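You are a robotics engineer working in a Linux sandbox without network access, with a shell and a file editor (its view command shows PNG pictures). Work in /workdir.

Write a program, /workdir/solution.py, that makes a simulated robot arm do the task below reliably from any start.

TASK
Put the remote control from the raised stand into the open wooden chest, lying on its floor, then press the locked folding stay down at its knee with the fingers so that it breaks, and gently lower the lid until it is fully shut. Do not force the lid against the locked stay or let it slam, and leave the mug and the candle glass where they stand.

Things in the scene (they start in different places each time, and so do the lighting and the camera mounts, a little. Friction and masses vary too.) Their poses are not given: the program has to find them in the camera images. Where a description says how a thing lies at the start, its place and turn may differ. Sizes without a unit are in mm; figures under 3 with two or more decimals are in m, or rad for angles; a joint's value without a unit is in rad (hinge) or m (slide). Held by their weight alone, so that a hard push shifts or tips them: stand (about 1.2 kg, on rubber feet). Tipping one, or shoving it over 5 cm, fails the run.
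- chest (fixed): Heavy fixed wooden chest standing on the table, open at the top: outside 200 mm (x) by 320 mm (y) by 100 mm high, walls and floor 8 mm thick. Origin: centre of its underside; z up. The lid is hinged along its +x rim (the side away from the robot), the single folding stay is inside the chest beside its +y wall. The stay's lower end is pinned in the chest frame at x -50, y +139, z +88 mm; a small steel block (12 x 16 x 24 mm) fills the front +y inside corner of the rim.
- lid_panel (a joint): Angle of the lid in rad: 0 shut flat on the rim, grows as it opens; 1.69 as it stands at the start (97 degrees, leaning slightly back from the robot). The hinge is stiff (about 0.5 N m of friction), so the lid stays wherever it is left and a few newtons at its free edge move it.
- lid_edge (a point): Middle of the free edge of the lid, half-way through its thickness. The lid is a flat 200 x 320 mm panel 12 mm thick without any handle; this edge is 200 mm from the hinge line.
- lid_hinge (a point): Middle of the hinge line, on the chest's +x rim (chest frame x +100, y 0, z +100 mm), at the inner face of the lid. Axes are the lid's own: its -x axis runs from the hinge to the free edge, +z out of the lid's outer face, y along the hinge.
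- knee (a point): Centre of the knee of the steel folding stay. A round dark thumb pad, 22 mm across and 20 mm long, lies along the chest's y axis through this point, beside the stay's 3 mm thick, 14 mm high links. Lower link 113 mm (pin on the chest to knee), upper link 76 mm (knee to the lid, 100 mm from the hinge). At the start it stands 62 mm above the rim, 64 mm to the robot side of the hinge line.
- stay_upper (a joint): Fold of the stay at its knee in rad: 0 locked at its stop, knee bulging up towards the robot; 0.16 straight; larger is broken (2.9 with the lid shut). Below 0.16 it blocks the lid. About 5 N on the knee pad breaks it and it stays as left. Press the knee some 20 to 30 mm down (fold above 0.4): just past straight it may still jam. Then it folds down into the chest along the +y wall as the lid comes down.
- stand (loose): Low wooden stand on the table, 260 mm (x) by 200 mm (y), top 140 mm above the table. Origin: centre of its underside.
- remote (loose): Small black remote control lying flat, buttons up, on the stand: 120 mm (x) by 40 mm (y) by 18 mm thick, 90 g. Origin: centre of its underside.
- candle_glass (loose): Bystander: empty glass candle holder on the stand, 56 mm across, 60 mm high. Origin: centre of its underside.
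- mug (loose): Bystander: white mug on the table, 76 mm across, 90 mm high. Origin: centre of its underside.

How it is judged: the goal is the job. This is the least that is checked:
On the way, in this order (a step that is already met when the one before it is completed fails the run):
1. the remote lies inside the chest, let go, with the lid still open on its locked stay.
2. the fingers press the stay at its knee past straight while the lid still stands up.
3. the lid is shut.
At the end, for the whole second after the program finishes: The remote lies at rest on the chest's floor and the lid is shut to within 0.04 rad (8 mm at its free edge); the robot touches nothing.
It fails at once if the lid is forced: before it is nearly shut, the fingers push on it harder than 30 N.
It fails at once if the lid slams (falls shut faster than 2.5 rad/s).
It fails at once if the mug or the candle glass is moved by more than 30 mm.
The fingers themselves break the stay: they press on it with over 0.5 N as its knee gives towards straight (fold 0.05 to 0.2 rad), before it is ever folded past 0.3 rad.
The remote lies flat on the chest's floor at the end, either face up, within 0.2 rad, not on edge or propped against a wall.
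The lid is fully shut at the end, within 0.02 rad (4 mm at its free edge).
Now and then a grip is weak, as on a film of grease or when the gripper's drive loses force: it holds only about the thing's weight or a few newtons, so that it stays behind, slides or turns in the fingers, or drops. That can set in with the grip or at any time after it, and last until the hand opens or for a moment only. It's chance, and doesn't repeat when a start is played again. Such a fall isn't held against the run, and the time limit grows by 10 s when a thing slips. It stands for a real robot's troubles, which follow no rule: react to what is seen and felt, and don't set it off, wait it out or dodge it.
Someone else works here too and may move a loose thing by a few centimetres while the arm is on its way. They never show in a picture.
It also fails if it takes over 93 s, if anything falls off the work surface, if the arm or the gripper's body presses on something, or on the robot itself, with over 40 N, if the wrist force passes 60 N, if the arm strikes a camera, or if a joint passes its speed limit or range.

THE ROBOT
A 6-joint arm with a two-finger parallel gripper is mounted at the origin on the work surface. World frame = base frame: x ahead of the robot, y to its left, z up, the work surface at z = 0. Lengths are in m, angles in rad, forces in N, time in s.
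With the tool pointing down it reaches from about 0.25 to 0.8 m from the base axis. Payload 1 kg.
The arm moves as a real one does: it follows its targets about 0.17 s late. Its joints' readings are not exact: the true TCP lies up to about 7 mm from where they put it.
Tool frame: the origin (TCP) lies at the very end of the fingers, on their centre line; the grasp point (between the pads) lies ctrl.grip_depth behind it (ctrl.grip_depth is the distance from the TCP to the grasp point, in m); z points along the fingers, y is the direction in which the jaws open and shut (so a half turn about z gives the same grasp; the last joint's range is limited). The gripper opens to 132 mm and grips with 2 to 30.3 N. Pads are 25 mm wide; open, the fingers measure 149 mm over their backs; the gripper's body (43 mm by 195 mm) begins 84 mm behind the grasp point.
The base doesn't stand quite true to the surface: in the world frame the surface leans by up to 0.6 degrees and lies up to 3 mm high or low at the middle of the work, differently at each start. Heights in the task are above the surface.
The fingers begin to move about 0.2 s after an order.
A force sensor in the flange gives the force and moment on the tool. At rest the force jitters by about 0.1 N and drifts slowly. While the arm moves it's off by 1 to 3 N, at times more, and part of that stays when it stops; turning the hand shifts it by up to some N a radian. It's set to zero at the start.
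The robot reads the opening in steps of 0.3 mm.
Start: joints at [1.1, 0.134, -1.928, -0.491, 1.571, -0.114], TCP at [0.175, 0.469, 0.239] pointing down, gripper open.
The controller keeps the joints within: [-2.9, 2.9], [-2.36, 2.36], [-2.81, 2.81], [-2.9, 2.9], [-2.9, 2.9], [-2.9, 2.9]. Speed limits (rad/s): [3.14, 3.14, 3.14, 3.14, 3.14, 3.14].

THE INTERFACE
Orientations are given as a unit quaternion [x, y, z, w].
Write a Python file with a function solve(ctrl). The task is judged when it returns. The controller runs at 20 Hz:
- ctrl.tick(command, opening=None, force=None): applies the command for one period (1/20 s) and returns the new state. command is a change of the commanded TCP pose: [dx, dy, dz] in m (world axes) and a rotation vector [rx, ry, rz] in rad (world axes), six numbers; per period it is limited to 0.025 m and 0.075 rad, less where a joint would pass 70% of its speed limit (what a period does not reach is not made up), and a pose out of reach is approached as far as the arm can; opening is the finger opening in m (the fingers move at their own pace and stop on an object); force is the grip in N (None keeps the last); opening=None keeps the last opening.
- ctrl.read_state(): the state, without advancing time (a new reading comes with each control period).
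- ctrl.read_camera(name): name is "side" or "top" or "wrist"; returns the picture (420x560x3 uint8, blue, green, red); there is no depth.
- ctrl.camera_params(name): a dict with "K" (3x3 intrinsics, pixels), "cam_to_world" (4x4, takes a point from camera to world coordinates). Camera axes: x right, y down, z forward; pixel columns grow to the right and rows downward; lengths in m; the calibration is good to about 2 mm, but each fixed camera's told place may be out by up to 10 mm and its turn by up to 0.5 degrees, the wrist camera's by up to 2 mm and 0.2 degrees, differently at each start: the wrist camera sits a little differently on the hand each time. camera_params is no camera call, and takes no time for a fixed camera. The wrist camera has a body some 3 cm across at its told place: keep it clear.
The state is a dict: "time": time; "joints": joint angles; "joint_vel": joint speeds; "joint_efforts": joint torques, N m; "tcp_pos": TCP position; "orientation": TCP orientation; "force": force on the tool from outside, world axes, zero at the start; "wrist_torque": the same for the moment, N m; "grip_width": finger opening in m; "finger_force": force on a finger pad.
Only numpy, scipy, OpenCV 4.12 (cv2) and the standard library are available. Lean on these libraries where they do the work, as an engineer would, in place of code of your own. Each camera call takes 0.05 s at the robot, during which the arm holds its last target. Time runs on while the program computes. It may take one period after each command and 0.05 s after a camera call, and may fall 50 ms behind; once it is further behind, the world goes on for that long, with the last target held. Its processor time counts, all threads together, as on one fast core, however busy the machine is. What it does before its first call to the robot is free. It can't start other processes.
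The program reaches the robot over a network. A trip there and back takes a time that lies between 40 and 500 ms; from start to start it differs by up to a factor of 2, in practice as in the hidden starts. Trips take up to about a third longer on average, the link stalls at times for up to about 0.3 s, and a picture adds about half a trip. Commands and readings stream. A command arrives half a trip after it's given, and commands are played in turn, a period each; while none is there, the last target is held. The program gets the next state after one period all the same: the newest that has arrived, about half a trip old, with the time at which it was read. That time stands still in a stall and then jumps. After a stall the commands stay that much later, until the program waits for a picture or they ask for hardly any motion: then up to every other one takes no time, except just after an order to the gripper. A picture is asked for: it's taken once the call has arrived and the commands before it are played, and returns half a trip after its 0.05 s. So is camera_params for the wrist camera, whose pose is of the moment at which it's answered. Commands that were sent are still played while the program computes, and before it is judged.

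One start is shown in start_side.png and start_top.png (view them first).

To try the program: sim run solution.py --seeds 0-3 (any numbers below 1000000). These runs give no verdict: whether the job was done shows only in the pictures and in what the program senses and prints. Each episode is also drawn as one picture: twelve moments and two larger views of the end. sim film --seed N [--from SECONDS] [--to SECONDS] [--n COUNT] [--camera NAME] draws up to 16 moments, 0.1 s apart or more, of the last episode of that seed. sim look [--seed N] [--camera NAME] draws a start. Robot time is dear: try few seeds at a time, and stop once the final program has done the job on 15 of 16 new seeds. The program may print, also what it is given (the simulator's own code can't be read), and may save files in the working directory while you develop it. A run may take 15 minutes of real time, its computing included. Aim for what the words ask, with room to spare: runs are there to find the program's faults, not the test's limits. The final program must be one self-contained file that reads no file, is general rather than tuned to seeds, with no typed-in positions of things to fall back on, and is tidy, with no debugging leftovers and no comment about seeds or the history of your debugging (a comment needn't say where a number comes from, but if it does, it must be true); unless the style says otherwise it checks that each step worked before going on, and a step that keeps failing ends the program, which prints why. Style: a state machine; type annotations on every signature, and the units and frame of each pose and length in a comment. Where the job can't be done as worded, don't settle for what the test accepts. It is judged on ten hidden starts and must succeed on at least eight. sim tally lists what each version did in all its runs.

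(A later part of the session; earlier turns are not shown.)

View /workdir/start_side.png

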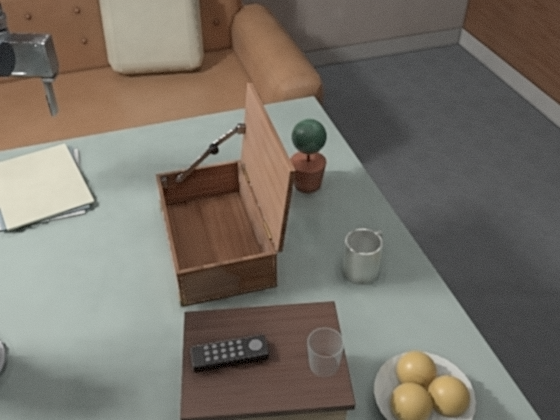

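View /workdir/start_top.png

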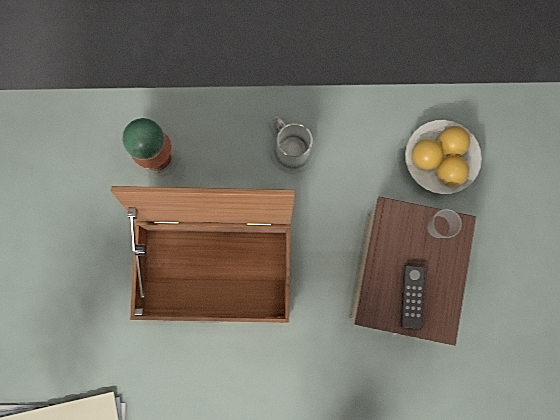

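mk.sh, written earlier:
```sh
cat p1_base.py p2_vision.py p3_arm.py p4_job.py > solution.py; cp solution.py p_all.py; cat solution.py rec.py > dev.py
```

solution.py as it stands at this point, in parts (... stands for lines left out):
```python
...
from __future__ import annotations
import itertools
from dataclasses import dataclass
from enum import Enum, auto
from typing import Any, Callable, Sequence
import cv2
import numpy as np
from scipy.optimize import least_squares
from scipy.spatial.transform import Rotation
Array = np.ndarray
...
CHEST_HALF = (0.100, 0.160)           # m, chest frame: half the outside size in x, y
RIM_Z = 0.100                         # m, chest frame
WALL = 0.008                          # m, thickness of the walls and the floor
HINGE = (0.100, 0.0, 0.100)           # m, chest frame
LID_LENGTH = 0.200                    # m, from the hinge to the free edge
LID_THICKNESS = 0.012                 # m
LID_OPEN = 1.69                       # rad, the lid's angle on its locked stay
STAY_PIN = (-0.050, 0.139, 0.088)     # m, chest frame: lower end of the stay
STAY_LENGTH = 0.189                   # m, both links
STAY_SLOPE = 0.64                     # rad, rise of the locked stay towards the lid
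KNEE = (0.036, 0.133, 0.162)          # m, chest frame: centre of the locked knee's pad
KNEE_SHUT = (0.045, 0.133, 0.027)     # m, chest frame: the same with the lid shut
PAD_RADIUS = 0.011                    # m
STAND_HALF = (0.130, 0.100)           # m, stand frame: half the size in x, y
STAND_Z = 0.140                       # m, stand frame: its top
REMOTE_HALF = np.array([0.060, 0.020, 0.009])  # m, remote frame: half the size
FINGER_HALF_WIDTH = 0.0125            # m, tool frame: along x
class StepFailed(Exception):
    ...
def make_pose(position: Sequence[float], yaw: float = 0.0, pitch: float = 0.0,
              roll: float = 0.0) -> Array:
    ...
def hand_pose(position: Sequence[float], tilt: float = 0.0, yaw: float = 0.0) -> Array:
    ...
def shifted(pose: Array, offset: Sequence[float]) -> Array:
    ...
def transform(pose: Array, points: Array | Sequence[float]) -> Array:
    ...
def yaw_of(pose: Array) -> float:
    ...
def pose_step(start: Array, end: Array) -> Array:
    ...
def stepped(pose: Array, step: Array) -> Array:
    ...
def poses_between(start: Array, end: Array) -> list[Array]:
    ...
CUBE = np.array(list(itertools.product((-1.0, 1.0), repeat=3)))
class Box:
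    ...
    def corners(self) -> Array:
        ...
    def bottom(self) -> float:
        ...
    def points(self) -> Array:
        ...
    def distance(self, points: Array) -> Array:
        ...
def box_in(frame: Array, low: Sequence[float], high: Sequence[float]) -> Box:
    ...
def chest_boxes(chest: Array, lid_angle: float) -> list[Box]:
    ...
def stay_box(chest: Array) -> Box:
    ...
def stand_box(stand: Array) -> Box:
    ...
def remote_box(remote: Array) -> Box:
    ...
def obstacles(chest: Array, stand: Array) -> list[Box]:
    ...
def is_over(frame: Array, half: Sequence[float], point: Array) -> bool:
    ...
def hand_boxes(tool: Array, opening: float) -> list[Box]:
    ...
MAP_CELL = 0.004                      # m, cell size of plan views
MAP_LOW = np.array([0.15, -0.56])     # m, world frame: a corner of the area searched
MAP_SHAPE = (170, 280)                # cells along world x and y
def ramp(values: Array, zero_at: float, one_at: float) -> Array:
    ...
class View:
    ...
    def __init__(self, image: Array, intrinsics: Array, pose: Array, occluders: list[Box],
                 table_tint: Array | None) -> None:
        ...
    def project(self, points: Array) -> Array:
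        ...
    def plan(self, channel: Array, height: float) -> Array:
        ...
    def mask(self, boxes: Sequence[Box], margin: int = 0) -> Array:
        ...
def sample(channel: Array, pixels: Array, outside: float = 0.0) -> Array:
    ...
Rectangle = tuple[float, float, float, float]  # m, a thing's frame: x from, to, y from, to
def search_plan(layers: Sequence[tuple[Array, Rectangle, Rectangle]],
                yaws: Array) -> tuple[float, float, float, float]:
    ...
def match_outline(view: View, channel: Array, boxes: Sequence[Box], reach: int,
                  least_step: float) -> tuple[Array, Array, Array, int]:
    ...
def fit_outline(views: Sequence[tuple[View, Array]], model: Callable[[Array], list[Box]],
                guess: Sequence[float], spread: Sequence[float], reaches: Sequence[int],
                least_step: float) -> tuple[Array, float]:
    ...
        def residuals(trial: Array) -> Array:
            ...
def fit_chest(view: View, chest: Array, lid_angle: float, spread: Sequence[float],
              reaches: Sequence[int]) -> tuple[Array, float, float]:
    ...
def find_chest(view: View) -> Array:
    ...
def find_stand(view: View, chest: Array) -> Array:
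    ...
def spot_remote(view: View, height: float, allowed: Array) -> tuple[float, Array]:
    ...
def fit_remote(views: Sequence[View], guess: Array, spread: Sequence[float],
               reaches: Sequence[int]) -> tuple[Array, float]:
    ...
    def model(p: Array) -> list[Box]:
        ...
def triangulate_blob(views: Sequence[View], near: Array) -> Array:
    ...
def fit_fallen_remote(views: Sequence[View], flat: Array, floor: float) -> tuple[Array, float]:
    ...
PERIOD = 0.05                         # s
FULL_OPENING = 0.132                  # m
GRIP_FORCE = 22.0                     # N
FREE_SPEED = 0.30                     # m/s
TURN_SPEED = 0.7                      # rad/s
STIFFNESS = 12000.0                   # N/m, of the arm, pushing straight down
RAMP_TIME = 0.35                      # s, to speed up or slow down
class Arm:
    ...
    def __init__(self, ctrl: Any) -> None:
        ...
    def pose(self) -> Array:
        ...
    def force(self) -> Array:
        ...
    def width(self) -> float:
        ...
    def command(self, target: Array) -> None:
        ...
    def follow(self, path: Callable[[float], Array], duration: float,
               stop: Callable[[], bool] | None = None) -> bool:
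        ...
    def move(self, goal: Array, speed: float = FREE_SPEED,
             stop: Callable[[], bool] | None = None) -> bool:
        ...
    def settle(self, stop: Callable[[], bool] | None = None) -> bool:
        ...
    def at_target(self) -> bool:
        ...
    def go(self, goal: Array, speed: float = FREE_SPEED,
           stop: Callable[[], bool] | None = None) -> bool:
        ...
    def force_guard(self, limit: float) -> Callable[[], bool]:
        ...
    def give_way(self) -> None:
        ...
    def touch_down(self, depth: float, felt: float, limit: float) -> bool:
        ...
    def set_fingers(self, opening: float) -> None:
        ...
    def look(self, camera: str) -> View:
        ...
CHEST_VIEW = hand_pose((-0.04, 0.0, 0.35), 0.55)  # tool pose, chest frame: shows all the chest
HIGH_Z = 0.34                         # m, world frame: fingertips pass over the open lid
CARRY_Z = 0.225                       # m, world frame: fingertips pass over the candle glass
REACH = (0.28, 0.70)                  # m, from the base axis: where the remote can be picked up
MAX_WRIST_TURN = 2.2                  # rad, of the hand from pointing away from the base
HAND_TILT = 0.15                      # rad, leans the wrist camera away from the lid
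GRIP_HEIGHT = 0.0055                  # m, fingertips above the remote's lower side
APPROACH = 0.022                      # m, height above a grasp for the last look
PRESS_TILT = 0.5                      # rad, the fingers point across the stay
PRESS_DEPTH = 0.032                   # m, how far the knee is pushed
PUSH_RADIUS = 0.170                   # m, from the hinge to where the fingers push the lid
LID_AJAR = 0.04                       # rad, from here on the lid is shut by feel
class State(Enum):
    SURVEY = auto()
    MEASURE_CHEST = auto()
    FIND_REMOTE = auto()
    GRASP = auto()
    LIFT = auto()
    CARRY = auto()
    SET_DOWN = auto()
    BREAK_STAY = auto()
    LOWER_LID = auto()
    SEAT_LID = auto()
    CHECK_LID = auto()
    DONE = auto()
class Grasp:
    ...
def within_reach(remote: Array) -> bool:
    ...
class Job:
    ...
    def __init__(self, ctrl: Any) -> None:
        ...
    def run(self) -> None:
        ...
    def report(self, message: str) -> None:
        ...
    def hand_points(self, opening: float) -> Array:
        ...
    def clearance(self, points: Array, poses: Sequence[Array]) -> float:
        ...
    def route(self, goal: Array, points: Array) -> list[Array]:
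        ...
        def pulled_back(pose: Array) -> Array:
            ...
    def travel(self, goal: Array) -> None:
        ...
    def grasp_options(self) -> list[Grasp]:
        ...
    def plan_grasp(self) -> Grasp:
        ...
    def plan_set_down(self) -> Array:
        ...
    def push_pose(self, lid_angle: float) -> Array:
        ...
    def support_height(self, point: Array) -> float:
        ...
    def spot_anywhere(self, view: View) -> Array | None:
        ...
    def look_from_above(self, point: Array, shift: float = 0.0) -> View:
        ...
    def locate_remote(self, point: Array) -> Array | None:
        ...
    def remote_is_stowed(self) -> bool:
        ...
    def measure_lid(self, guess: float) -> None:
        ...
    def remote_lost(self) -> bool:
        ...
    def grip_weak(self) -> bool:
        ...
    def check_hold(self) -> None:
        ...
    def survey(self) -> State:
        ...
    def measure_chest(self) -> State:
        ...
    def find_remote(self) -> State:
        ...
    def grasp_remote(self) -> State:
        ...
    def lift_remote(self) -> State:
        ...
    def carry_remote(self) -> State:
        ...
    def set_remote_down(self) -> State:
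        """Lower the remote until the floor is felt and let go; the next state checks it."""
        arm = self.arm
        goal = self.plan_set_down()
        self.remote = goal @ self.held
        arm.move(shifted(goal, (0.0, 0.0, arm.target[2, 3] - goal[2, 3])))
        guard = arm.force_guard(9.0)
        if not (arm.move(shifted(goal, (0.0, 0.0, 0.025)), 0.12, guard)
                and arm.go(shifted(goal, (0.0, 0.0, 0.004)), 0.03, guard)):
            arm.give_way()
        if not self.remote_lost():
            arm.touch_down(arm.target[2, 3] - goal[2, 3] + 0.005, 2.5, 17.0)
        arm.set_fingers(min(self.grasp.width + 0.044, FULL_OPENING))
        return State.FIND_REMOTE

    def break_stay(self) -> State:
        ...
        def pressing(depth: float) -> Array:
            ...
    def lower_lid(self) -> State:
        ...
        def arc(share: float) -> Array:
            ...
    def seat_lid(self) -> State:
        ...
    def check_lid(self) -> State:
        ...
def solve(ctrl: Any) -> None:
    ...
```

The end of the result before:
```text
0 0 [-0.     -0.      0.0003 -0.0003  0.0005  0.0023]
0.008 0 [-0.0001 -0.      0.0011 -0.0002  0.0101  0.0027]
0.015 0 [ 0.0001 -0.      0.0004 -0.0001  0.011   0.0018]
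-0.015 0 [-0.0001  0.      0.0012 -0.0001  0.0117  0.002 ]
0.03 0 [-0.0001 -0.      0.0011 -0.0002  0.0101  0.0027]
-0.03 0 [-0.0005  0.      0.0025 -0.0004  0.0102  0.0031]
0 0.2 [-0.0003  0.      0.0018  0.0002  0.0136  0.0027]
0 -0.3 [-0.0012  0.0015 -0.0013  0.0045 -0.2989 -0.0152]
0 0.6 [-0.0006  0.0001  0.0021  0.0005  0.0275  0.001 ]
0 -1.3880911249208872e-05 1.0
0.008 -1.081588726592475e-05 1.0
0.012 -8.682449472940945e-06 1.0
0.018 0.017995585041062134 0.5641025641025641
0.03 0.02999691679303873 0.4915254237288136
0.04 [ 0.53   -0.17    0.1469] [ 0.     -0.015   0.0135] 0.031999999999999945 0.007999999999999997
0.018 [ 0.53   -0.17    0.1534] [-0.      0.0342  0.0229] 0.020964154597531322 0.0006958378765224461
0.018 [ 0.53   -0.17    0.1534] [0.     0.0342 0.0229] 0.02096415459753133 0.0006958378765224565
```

```bash
cd /workdir; python3 - <<'E'
s=open('p4_job.py').read()
a="        arm.set_fingers(min(self.grasp.width + 0.044, FULL_OPENING))\n"
assert a in s
s=s.replace(a,"        arm.set_fingers(self.grasp.width + 0.012)\n        arm.move(shifted(arm.target, (0.0, 0.0, 0.04)))\n")
open('p4_job.py','w').write(s)
E
sh mk.sh; sim run solution.py --seeds 100-107 > r1.txt; grep -vE '  (SURVEY|MEASURE_CHEST|FIND_REMOTE|GRASP|LIFT|CARRY|SET_DOWN|BREAK_STAY|LOWER_LID|SEAT_LID|CHECK_LID)$|printed' r1.txt | cut -c1-150; grep -c GRASP r1.txt
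```

```text
seed 100: ran (52.52 s, 0.38 s of it while the program computed)
  peaks (forces smoothed over 0.04 s; joint_speed as a share of its limit): {'wrist_N': 18.73, 'joint_speed': 0.36}
     36.2 s  the lid stands at 1.614 rad
     49.2 s  the lid stops -0.1 mm from the rim as it was seen
     51.1 s  the lid stands at -0.000 rad
     51.1 s  done: the remote is in the chest and the lid is shut
seed 101: ran (51.46 s, 0.36 s of it while the program computed)
  peaks (forces smoothed over 0.04 s; joint_speed as a share of its limit): {'wrist_N': 16.96, 'joint_speed': 0.39}
     35.3 s  the lid stands at 1.634 rad
     48.3 s  the lid stops -1.2 mm from the rim as it was seen
     50.1 s  the lid stands at -0.023 rad
     50.1 s  done: the remote is in the chest and the lid is shut
seed 102: ran (51.03 s, 0.31 s of it while the program computed)
  peaks (forces smoothed over 0.04 s; joint_speed as a share of its limit): {'wrist_N': 18.21, 'joint_speed': 0.46}
     35.3 s  the lid stands at 1.586 rad
     47.8 s  the lid stops +0.0 mm from the rim as it was seen
     49.7 s  the lid stands at -0.007 rad
     49.7 s  done: the remote is in the chest and the lid is shut
seed 103: ran (54.12 s, 0.43 s of it while the program computed)
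  peaks (forces smoothed over 0.04 s; joint_speed as a share of its limit): {'wrist_N': 15.7, 'joint_speed': 0.37}
     38.0 s  the lid stands at 1.625 rad
     50.9 s  the lid stops -0.1 mm from the rim as it was seen
     52.8 s  the lid stands at -0.015 rad
     52.8 s  done: the remote is in the chest and the lid is shut
seed 104: ran (51.26 s, 0.29 s of it while the program computed)
  peaks (forces smoothed over 0.04 s; joint_speed as a share of its limit): {'wrist_N': 20.12, 'joint_speed': 0.39}
     35.1 s  the lid stands at 1.616 rad
     48.1 s  the lid stops -1.1 mm from the rim as it was seen
     49.9 s  the lid stands at 0.001 rad
     49.9 s  done: the remote is in the chest and the lid is shut
seed 105: ran (51.99 s, 0.4 s of it while the program computed)
  peaks (forces smoothed over 0.04 s; joint_speed as a share of its limit): {'wrist_N': 19.19, 'joint_speed': 0.43}
     35.9 s  the lid stands at 1.620 rad
     48.8 s  the lid stops -1.1 mm from the rim as it was seen
     50.6 s  the lid stands at -0.004 rad
     50.6 s  done: the remote is in the chest and the lid is shut
seed 106: ran (53.34 s, 0.36 s of it while the program computed)
  peaks (forces smoothed over 0.04 s; joint_speed as a share of its limit): {'wrist_N': 19.25, 'joint_speed': 0.45}
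     37.1 s  the lid stands at 1.612 rad
     50.1 s  the lid stops -1.4 mm from the rim as it was seen
     52.0 s  the lid stands at -0.005 rad
     52.0 s  done: the remote is in the chest and the lid is shut
seed 107: ran (53.97 s, 0.42 s of it while the program computed)
  peaks (forces smoothed over 0.04 s; joint_speed as a share of its limit): {'wrist_N': 20.54, 'joint_speed': 0.47}
     37.6 s  the lid stands at 1.612 rad
     50.6 s  the lid stops -0.1 mm from the rim as it was seen
     52.6 s  the lid stands at -0.002 rad
     52.6 s  done: the remote is in the chest and the lid is shut
seed 100 drawn, picture: /workdir/pics/film_23_100.png
seed 101 drawn, picture: /workdir/pics/film_23_101.png
seed 102 drawn, picture: /workdir/pics/film_23_102.png
seed 103 drawn, picture: /workdir/pics/film_23_103.png
seed 104 drawn, picture: /workdir/pics/film_23_104.png
seed 105 drawn, picture: /workdir/pics/film_23_105.png
seed 106 drawn, picture: /workdir/pics/film_23_106.png
seed 107 drawn, picture: /workdir/pics/film_23_107.png
8 run
8
```

```bash
cd /workdir; sim run solution.py --seeds 108-115 > r2.txt; grep -vE '  (SURVEY|MEASURE_CHEST|FIND_REMOTE|GRASP|LIFT|CARRY|SET_DOWN|BREAK_STAY|LOWER_LID|SEAT_LID|CHECK_LID)$|printed' r2.txt | cut -c1-150; grep -c GRASP r2.txt
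python3 - <<'E'
import cv2,numpy as np,glob
o=[];p=[]
for s in range(100,116):
    im=cv2.imread(glob.glob(f'pics/film_*_{s}.png')[0])
    o.append(np.hstack([im[0:225,0:300],im[450:675,0:300],cv2.resize(im[675:,600:],(300,225),interpolation=cv2.INTER_AREA)]))
cv2.imwrite('m1.png',np.vstack([np.hstack(o[i:i+2]) for i in range(0,16,2)]))
E
```

View /workdir/m1.png

```text
seed 108: ran (51.48 s, 0.38 s of it while the program computed)
  peaks (forces smoothed over 0.04 s; joint_speed as a share of its limit): {'wrist_N': 20.08, 'joint_speed': 0.41}
     35.5 s  the lid stands at 1.584 rad
     48.3 s  the lid stops -0.3 mm from the rim as it was seen
     50.1 s  the lid stands at -0.006 rad
     50.1 s  done: the remote is in the chest and the lid is shut
seed 109: ran (53.18 s, 0.38 s of it while the program computed)
  peaks (forces smoothed over 0.04 s; joint_speed as a share of its limit): {'wrist_N': 21.3, 'joint_speed': 0.39}
     36.8 s  the lid stands at 1.630 rad
     50.0 s  the lid stops -0.8 mm from the rim as it was seen
     51.8 s  the lid stands at 0.011 rad
     51.8 s  done: the remote is in the chest and the lid is shut
seed 110: ran (56.62 s, 0.38 s of it while the program computed)
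  peaks (forces smoothed over 0.04 s; joint_speed as a share of its limit): {'wrist_N': 21.84, 'joint_speed': 0.4}
     39.6 s  the lid stands at 1.621 rad
     53.3 s  the lid stops -2.1 mm from the rim as it was seen
     55.2 s  the lid stands at -0.020 rad
     55.2 s  done: the remote is in the chest and the lid is shut
seed 111: ran (51.21 s, 0.41 s of it while the program computed)
  peaks (forces smoothed over 0.04 s; joint_speed as a share of its limit): {'wrist_N': 25.4, 'joint_speed': 0.39}
     35.3 s  the lid stands at 1.620 rad
     48.1 s  the lid stops -1.1 mm from the rim as it was seen
     49.9 s  the lid stands at -0.011 rad
     49.9 s  done: the remote is in the chest and the lid is shut
seed 112: ran (56.68 s, 0.3 s of it while the program computed)
  peaks (forces smoothed over 0.04 s; joint_speed as a share of its limit): {'wrist_N': 22.33, 'joint_speed': 0.38}
     39.4 s  the lid stands at 1.609 rad
     53.3 s  the lid stops -2.7 mm from the rim as it was seen
     55.3 s  the lid stands at -0.007 rad
     55.3 s  done: the remote is in the chest and the lid is shut
seed 113: ran (52.14 s, 0.28 s of it while the program computed)
  peaks (forces smoothed over 0.04 s; joint_speed as a share of its limit): {'wrist_N': 23.85, 'joint_speed': 0.4}
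     35.7 s  the lid stands at 1.608 rad
     48.9 s  the lid stops -1.8 mm from the rim as it was seen
     50.8 s  the lid stands at -0.002 rad
     50.8 s  done: the remote is in the chest and the lid is shut
seed 114: ran (53.41 s, 0.35 s of it while the program computed)
  peaks (forces smoothed over 0.04 s; joint_speed as a share of its limit): {'wrist_N': 18.74, 'joint_speed': 0.41}
     37.5 s  the lid stands at 1.628 rad
     50.1 s  the lid stops +1.4 mm from the rim as it was seen
     52.0 s  the lid stands at 0.000 rad
     52.0 s  done: the remote is in the chest and the lid is shut
seed 115: ran (55.24 s, 0.37 s of it while the program computed)
  peaks (forces smoothed over 0.04 s; joint_speed as a share of its limit): {'wrist_N': 18.67, 'joint_speed': 0.38}
     39.4 s  the lid stands at 1.610 rad
     51.8 s  the lid stops +1.9 mm from the rim as it was seen
     53.8 s  the lid stands at -0.012 rad
     53.8 s  done: the remote is in the chest and the lid is shut
seed 108 drawn, picture: /workdir/pics/film_31_108.png
seed 109 drawn, picture: /workdir/pics/film_31_109.png
seed 110 drawn, picture: /workdir/pics/film_31_110.png
seed 111 drawn, picture: /workdir/pics/film_31_111.png
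seed 112 drawn, picture: /workdir/pics/film_31_112.png
seed 113 drawn, picture: /workdir/pics/film_31_113.png
seed 114 drawn, picture: /workdir/pics/film_31_114.png
seed 115 drawn, picture: /workdir/pics/film_31_115.png
8 run
8
```

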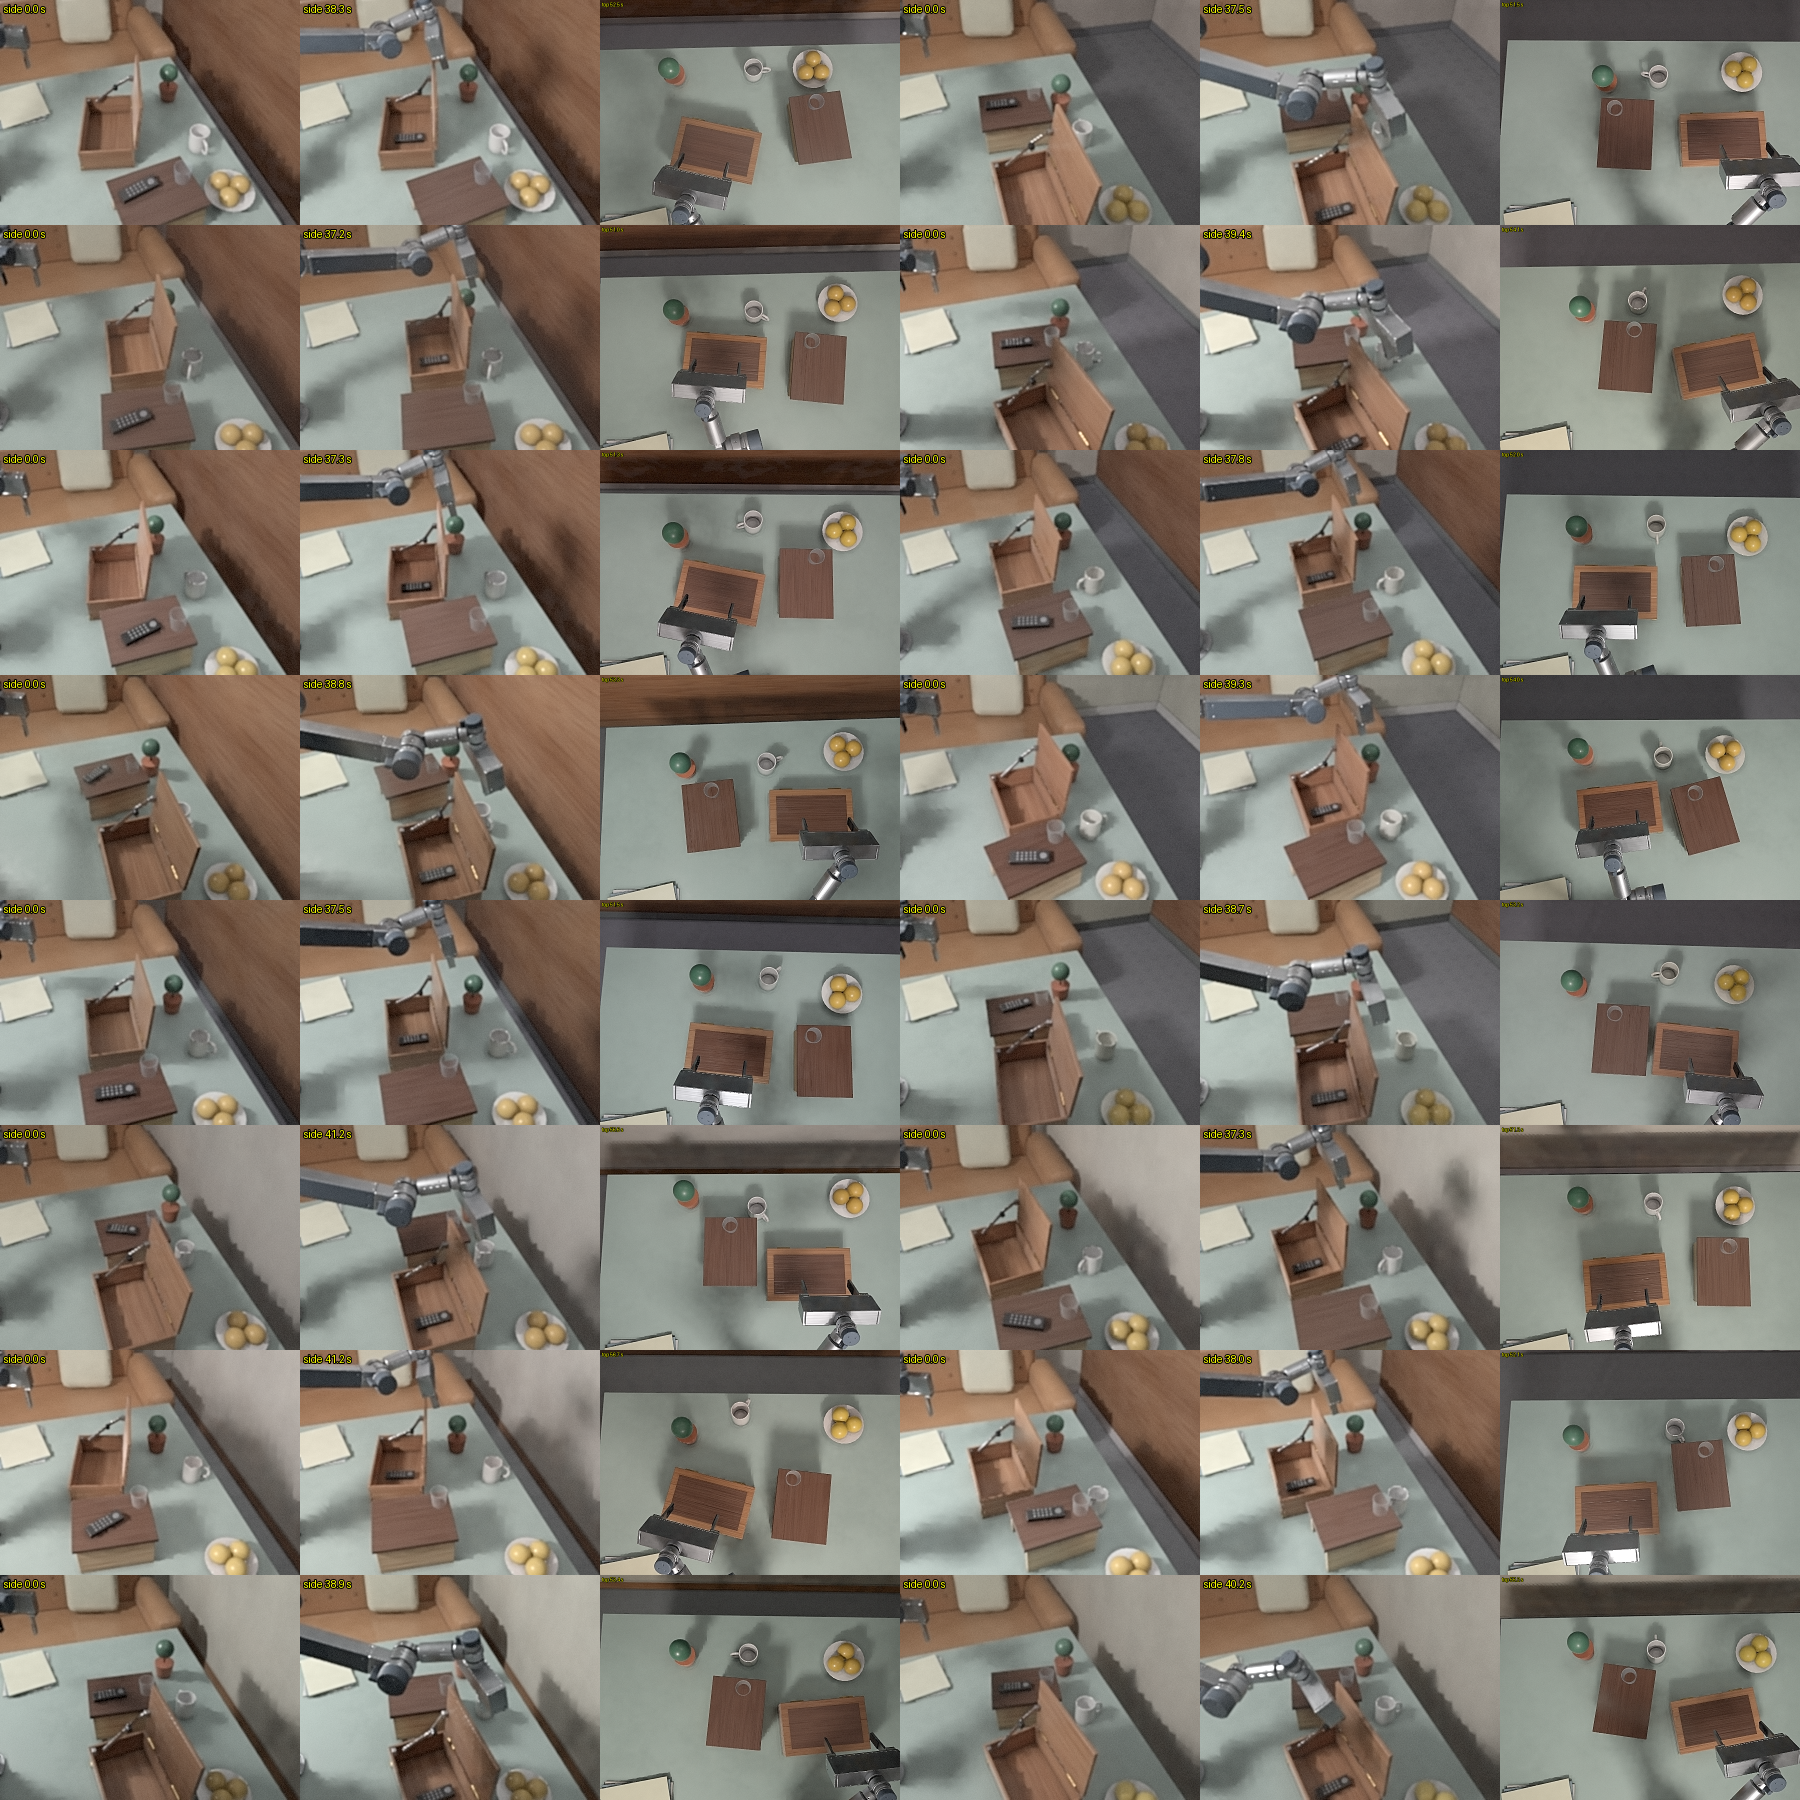

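```bash
cd /workdir; python3 - <<'E'
import ast,re
src=open('solution.py').read();t=ast.parse(src)
for n in ast.walk(t):
    if isinstance(n,ast.FunctionDef):
        if n.returns is None or any(a.annotation is None and a.arg!='self' for a in n.args.args): print('unannotated',n.name)
        if len(re.findall(r'\b'+n.name+r'\b',src))<2: print('unused',n.name)
for c in re.findall(r'^([A-Z_]+) =',src,re.M):
    if len(re.findall(r'\b'+c+r'\b',src))<2: print('unused',c)
print(len(src.splitlines()),re.findall(r'seed|open\(|pickle|debug',src))
E
sim tally; mkdir -p dev && mv p[0-9]_*.py p_all.py t[0-9].py pr1.py probe0.py rec.py drop.py dev.py dev2.py ld.py lg.py sv.py fk.py mont.py mk.sh m?.png r?.txt d dev/; ls
```

```text
unused solve
1095 []
version 1, probe0.py: 1 runs, on seeds 0; peak wrist force 2 N, highest fall 0 mm
version 2, dev.py: 2 runs, on seeds 0-1; peak wrist force 23 N, highest fall 0 mm
version 3, dev.py: 4 runs, on seeds 2-5; peak wrist force 20 N, highest fall 5 mm
version 4, dev2.py: 4 runs, on seeds 6-9; peak wrist force 44 N, highest fall 156 mm
version 5, dev2.py: 4 runs, on seeds 9-12; peak wrist force 22 N, highest fall 95 mm
version 6, solution.py as it stands: 16 runs, on seeds 100-115; peak wrist force 25 N, highest fall 0 mm
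dev
pics
solution.py
start_side.png
start_top.png
```

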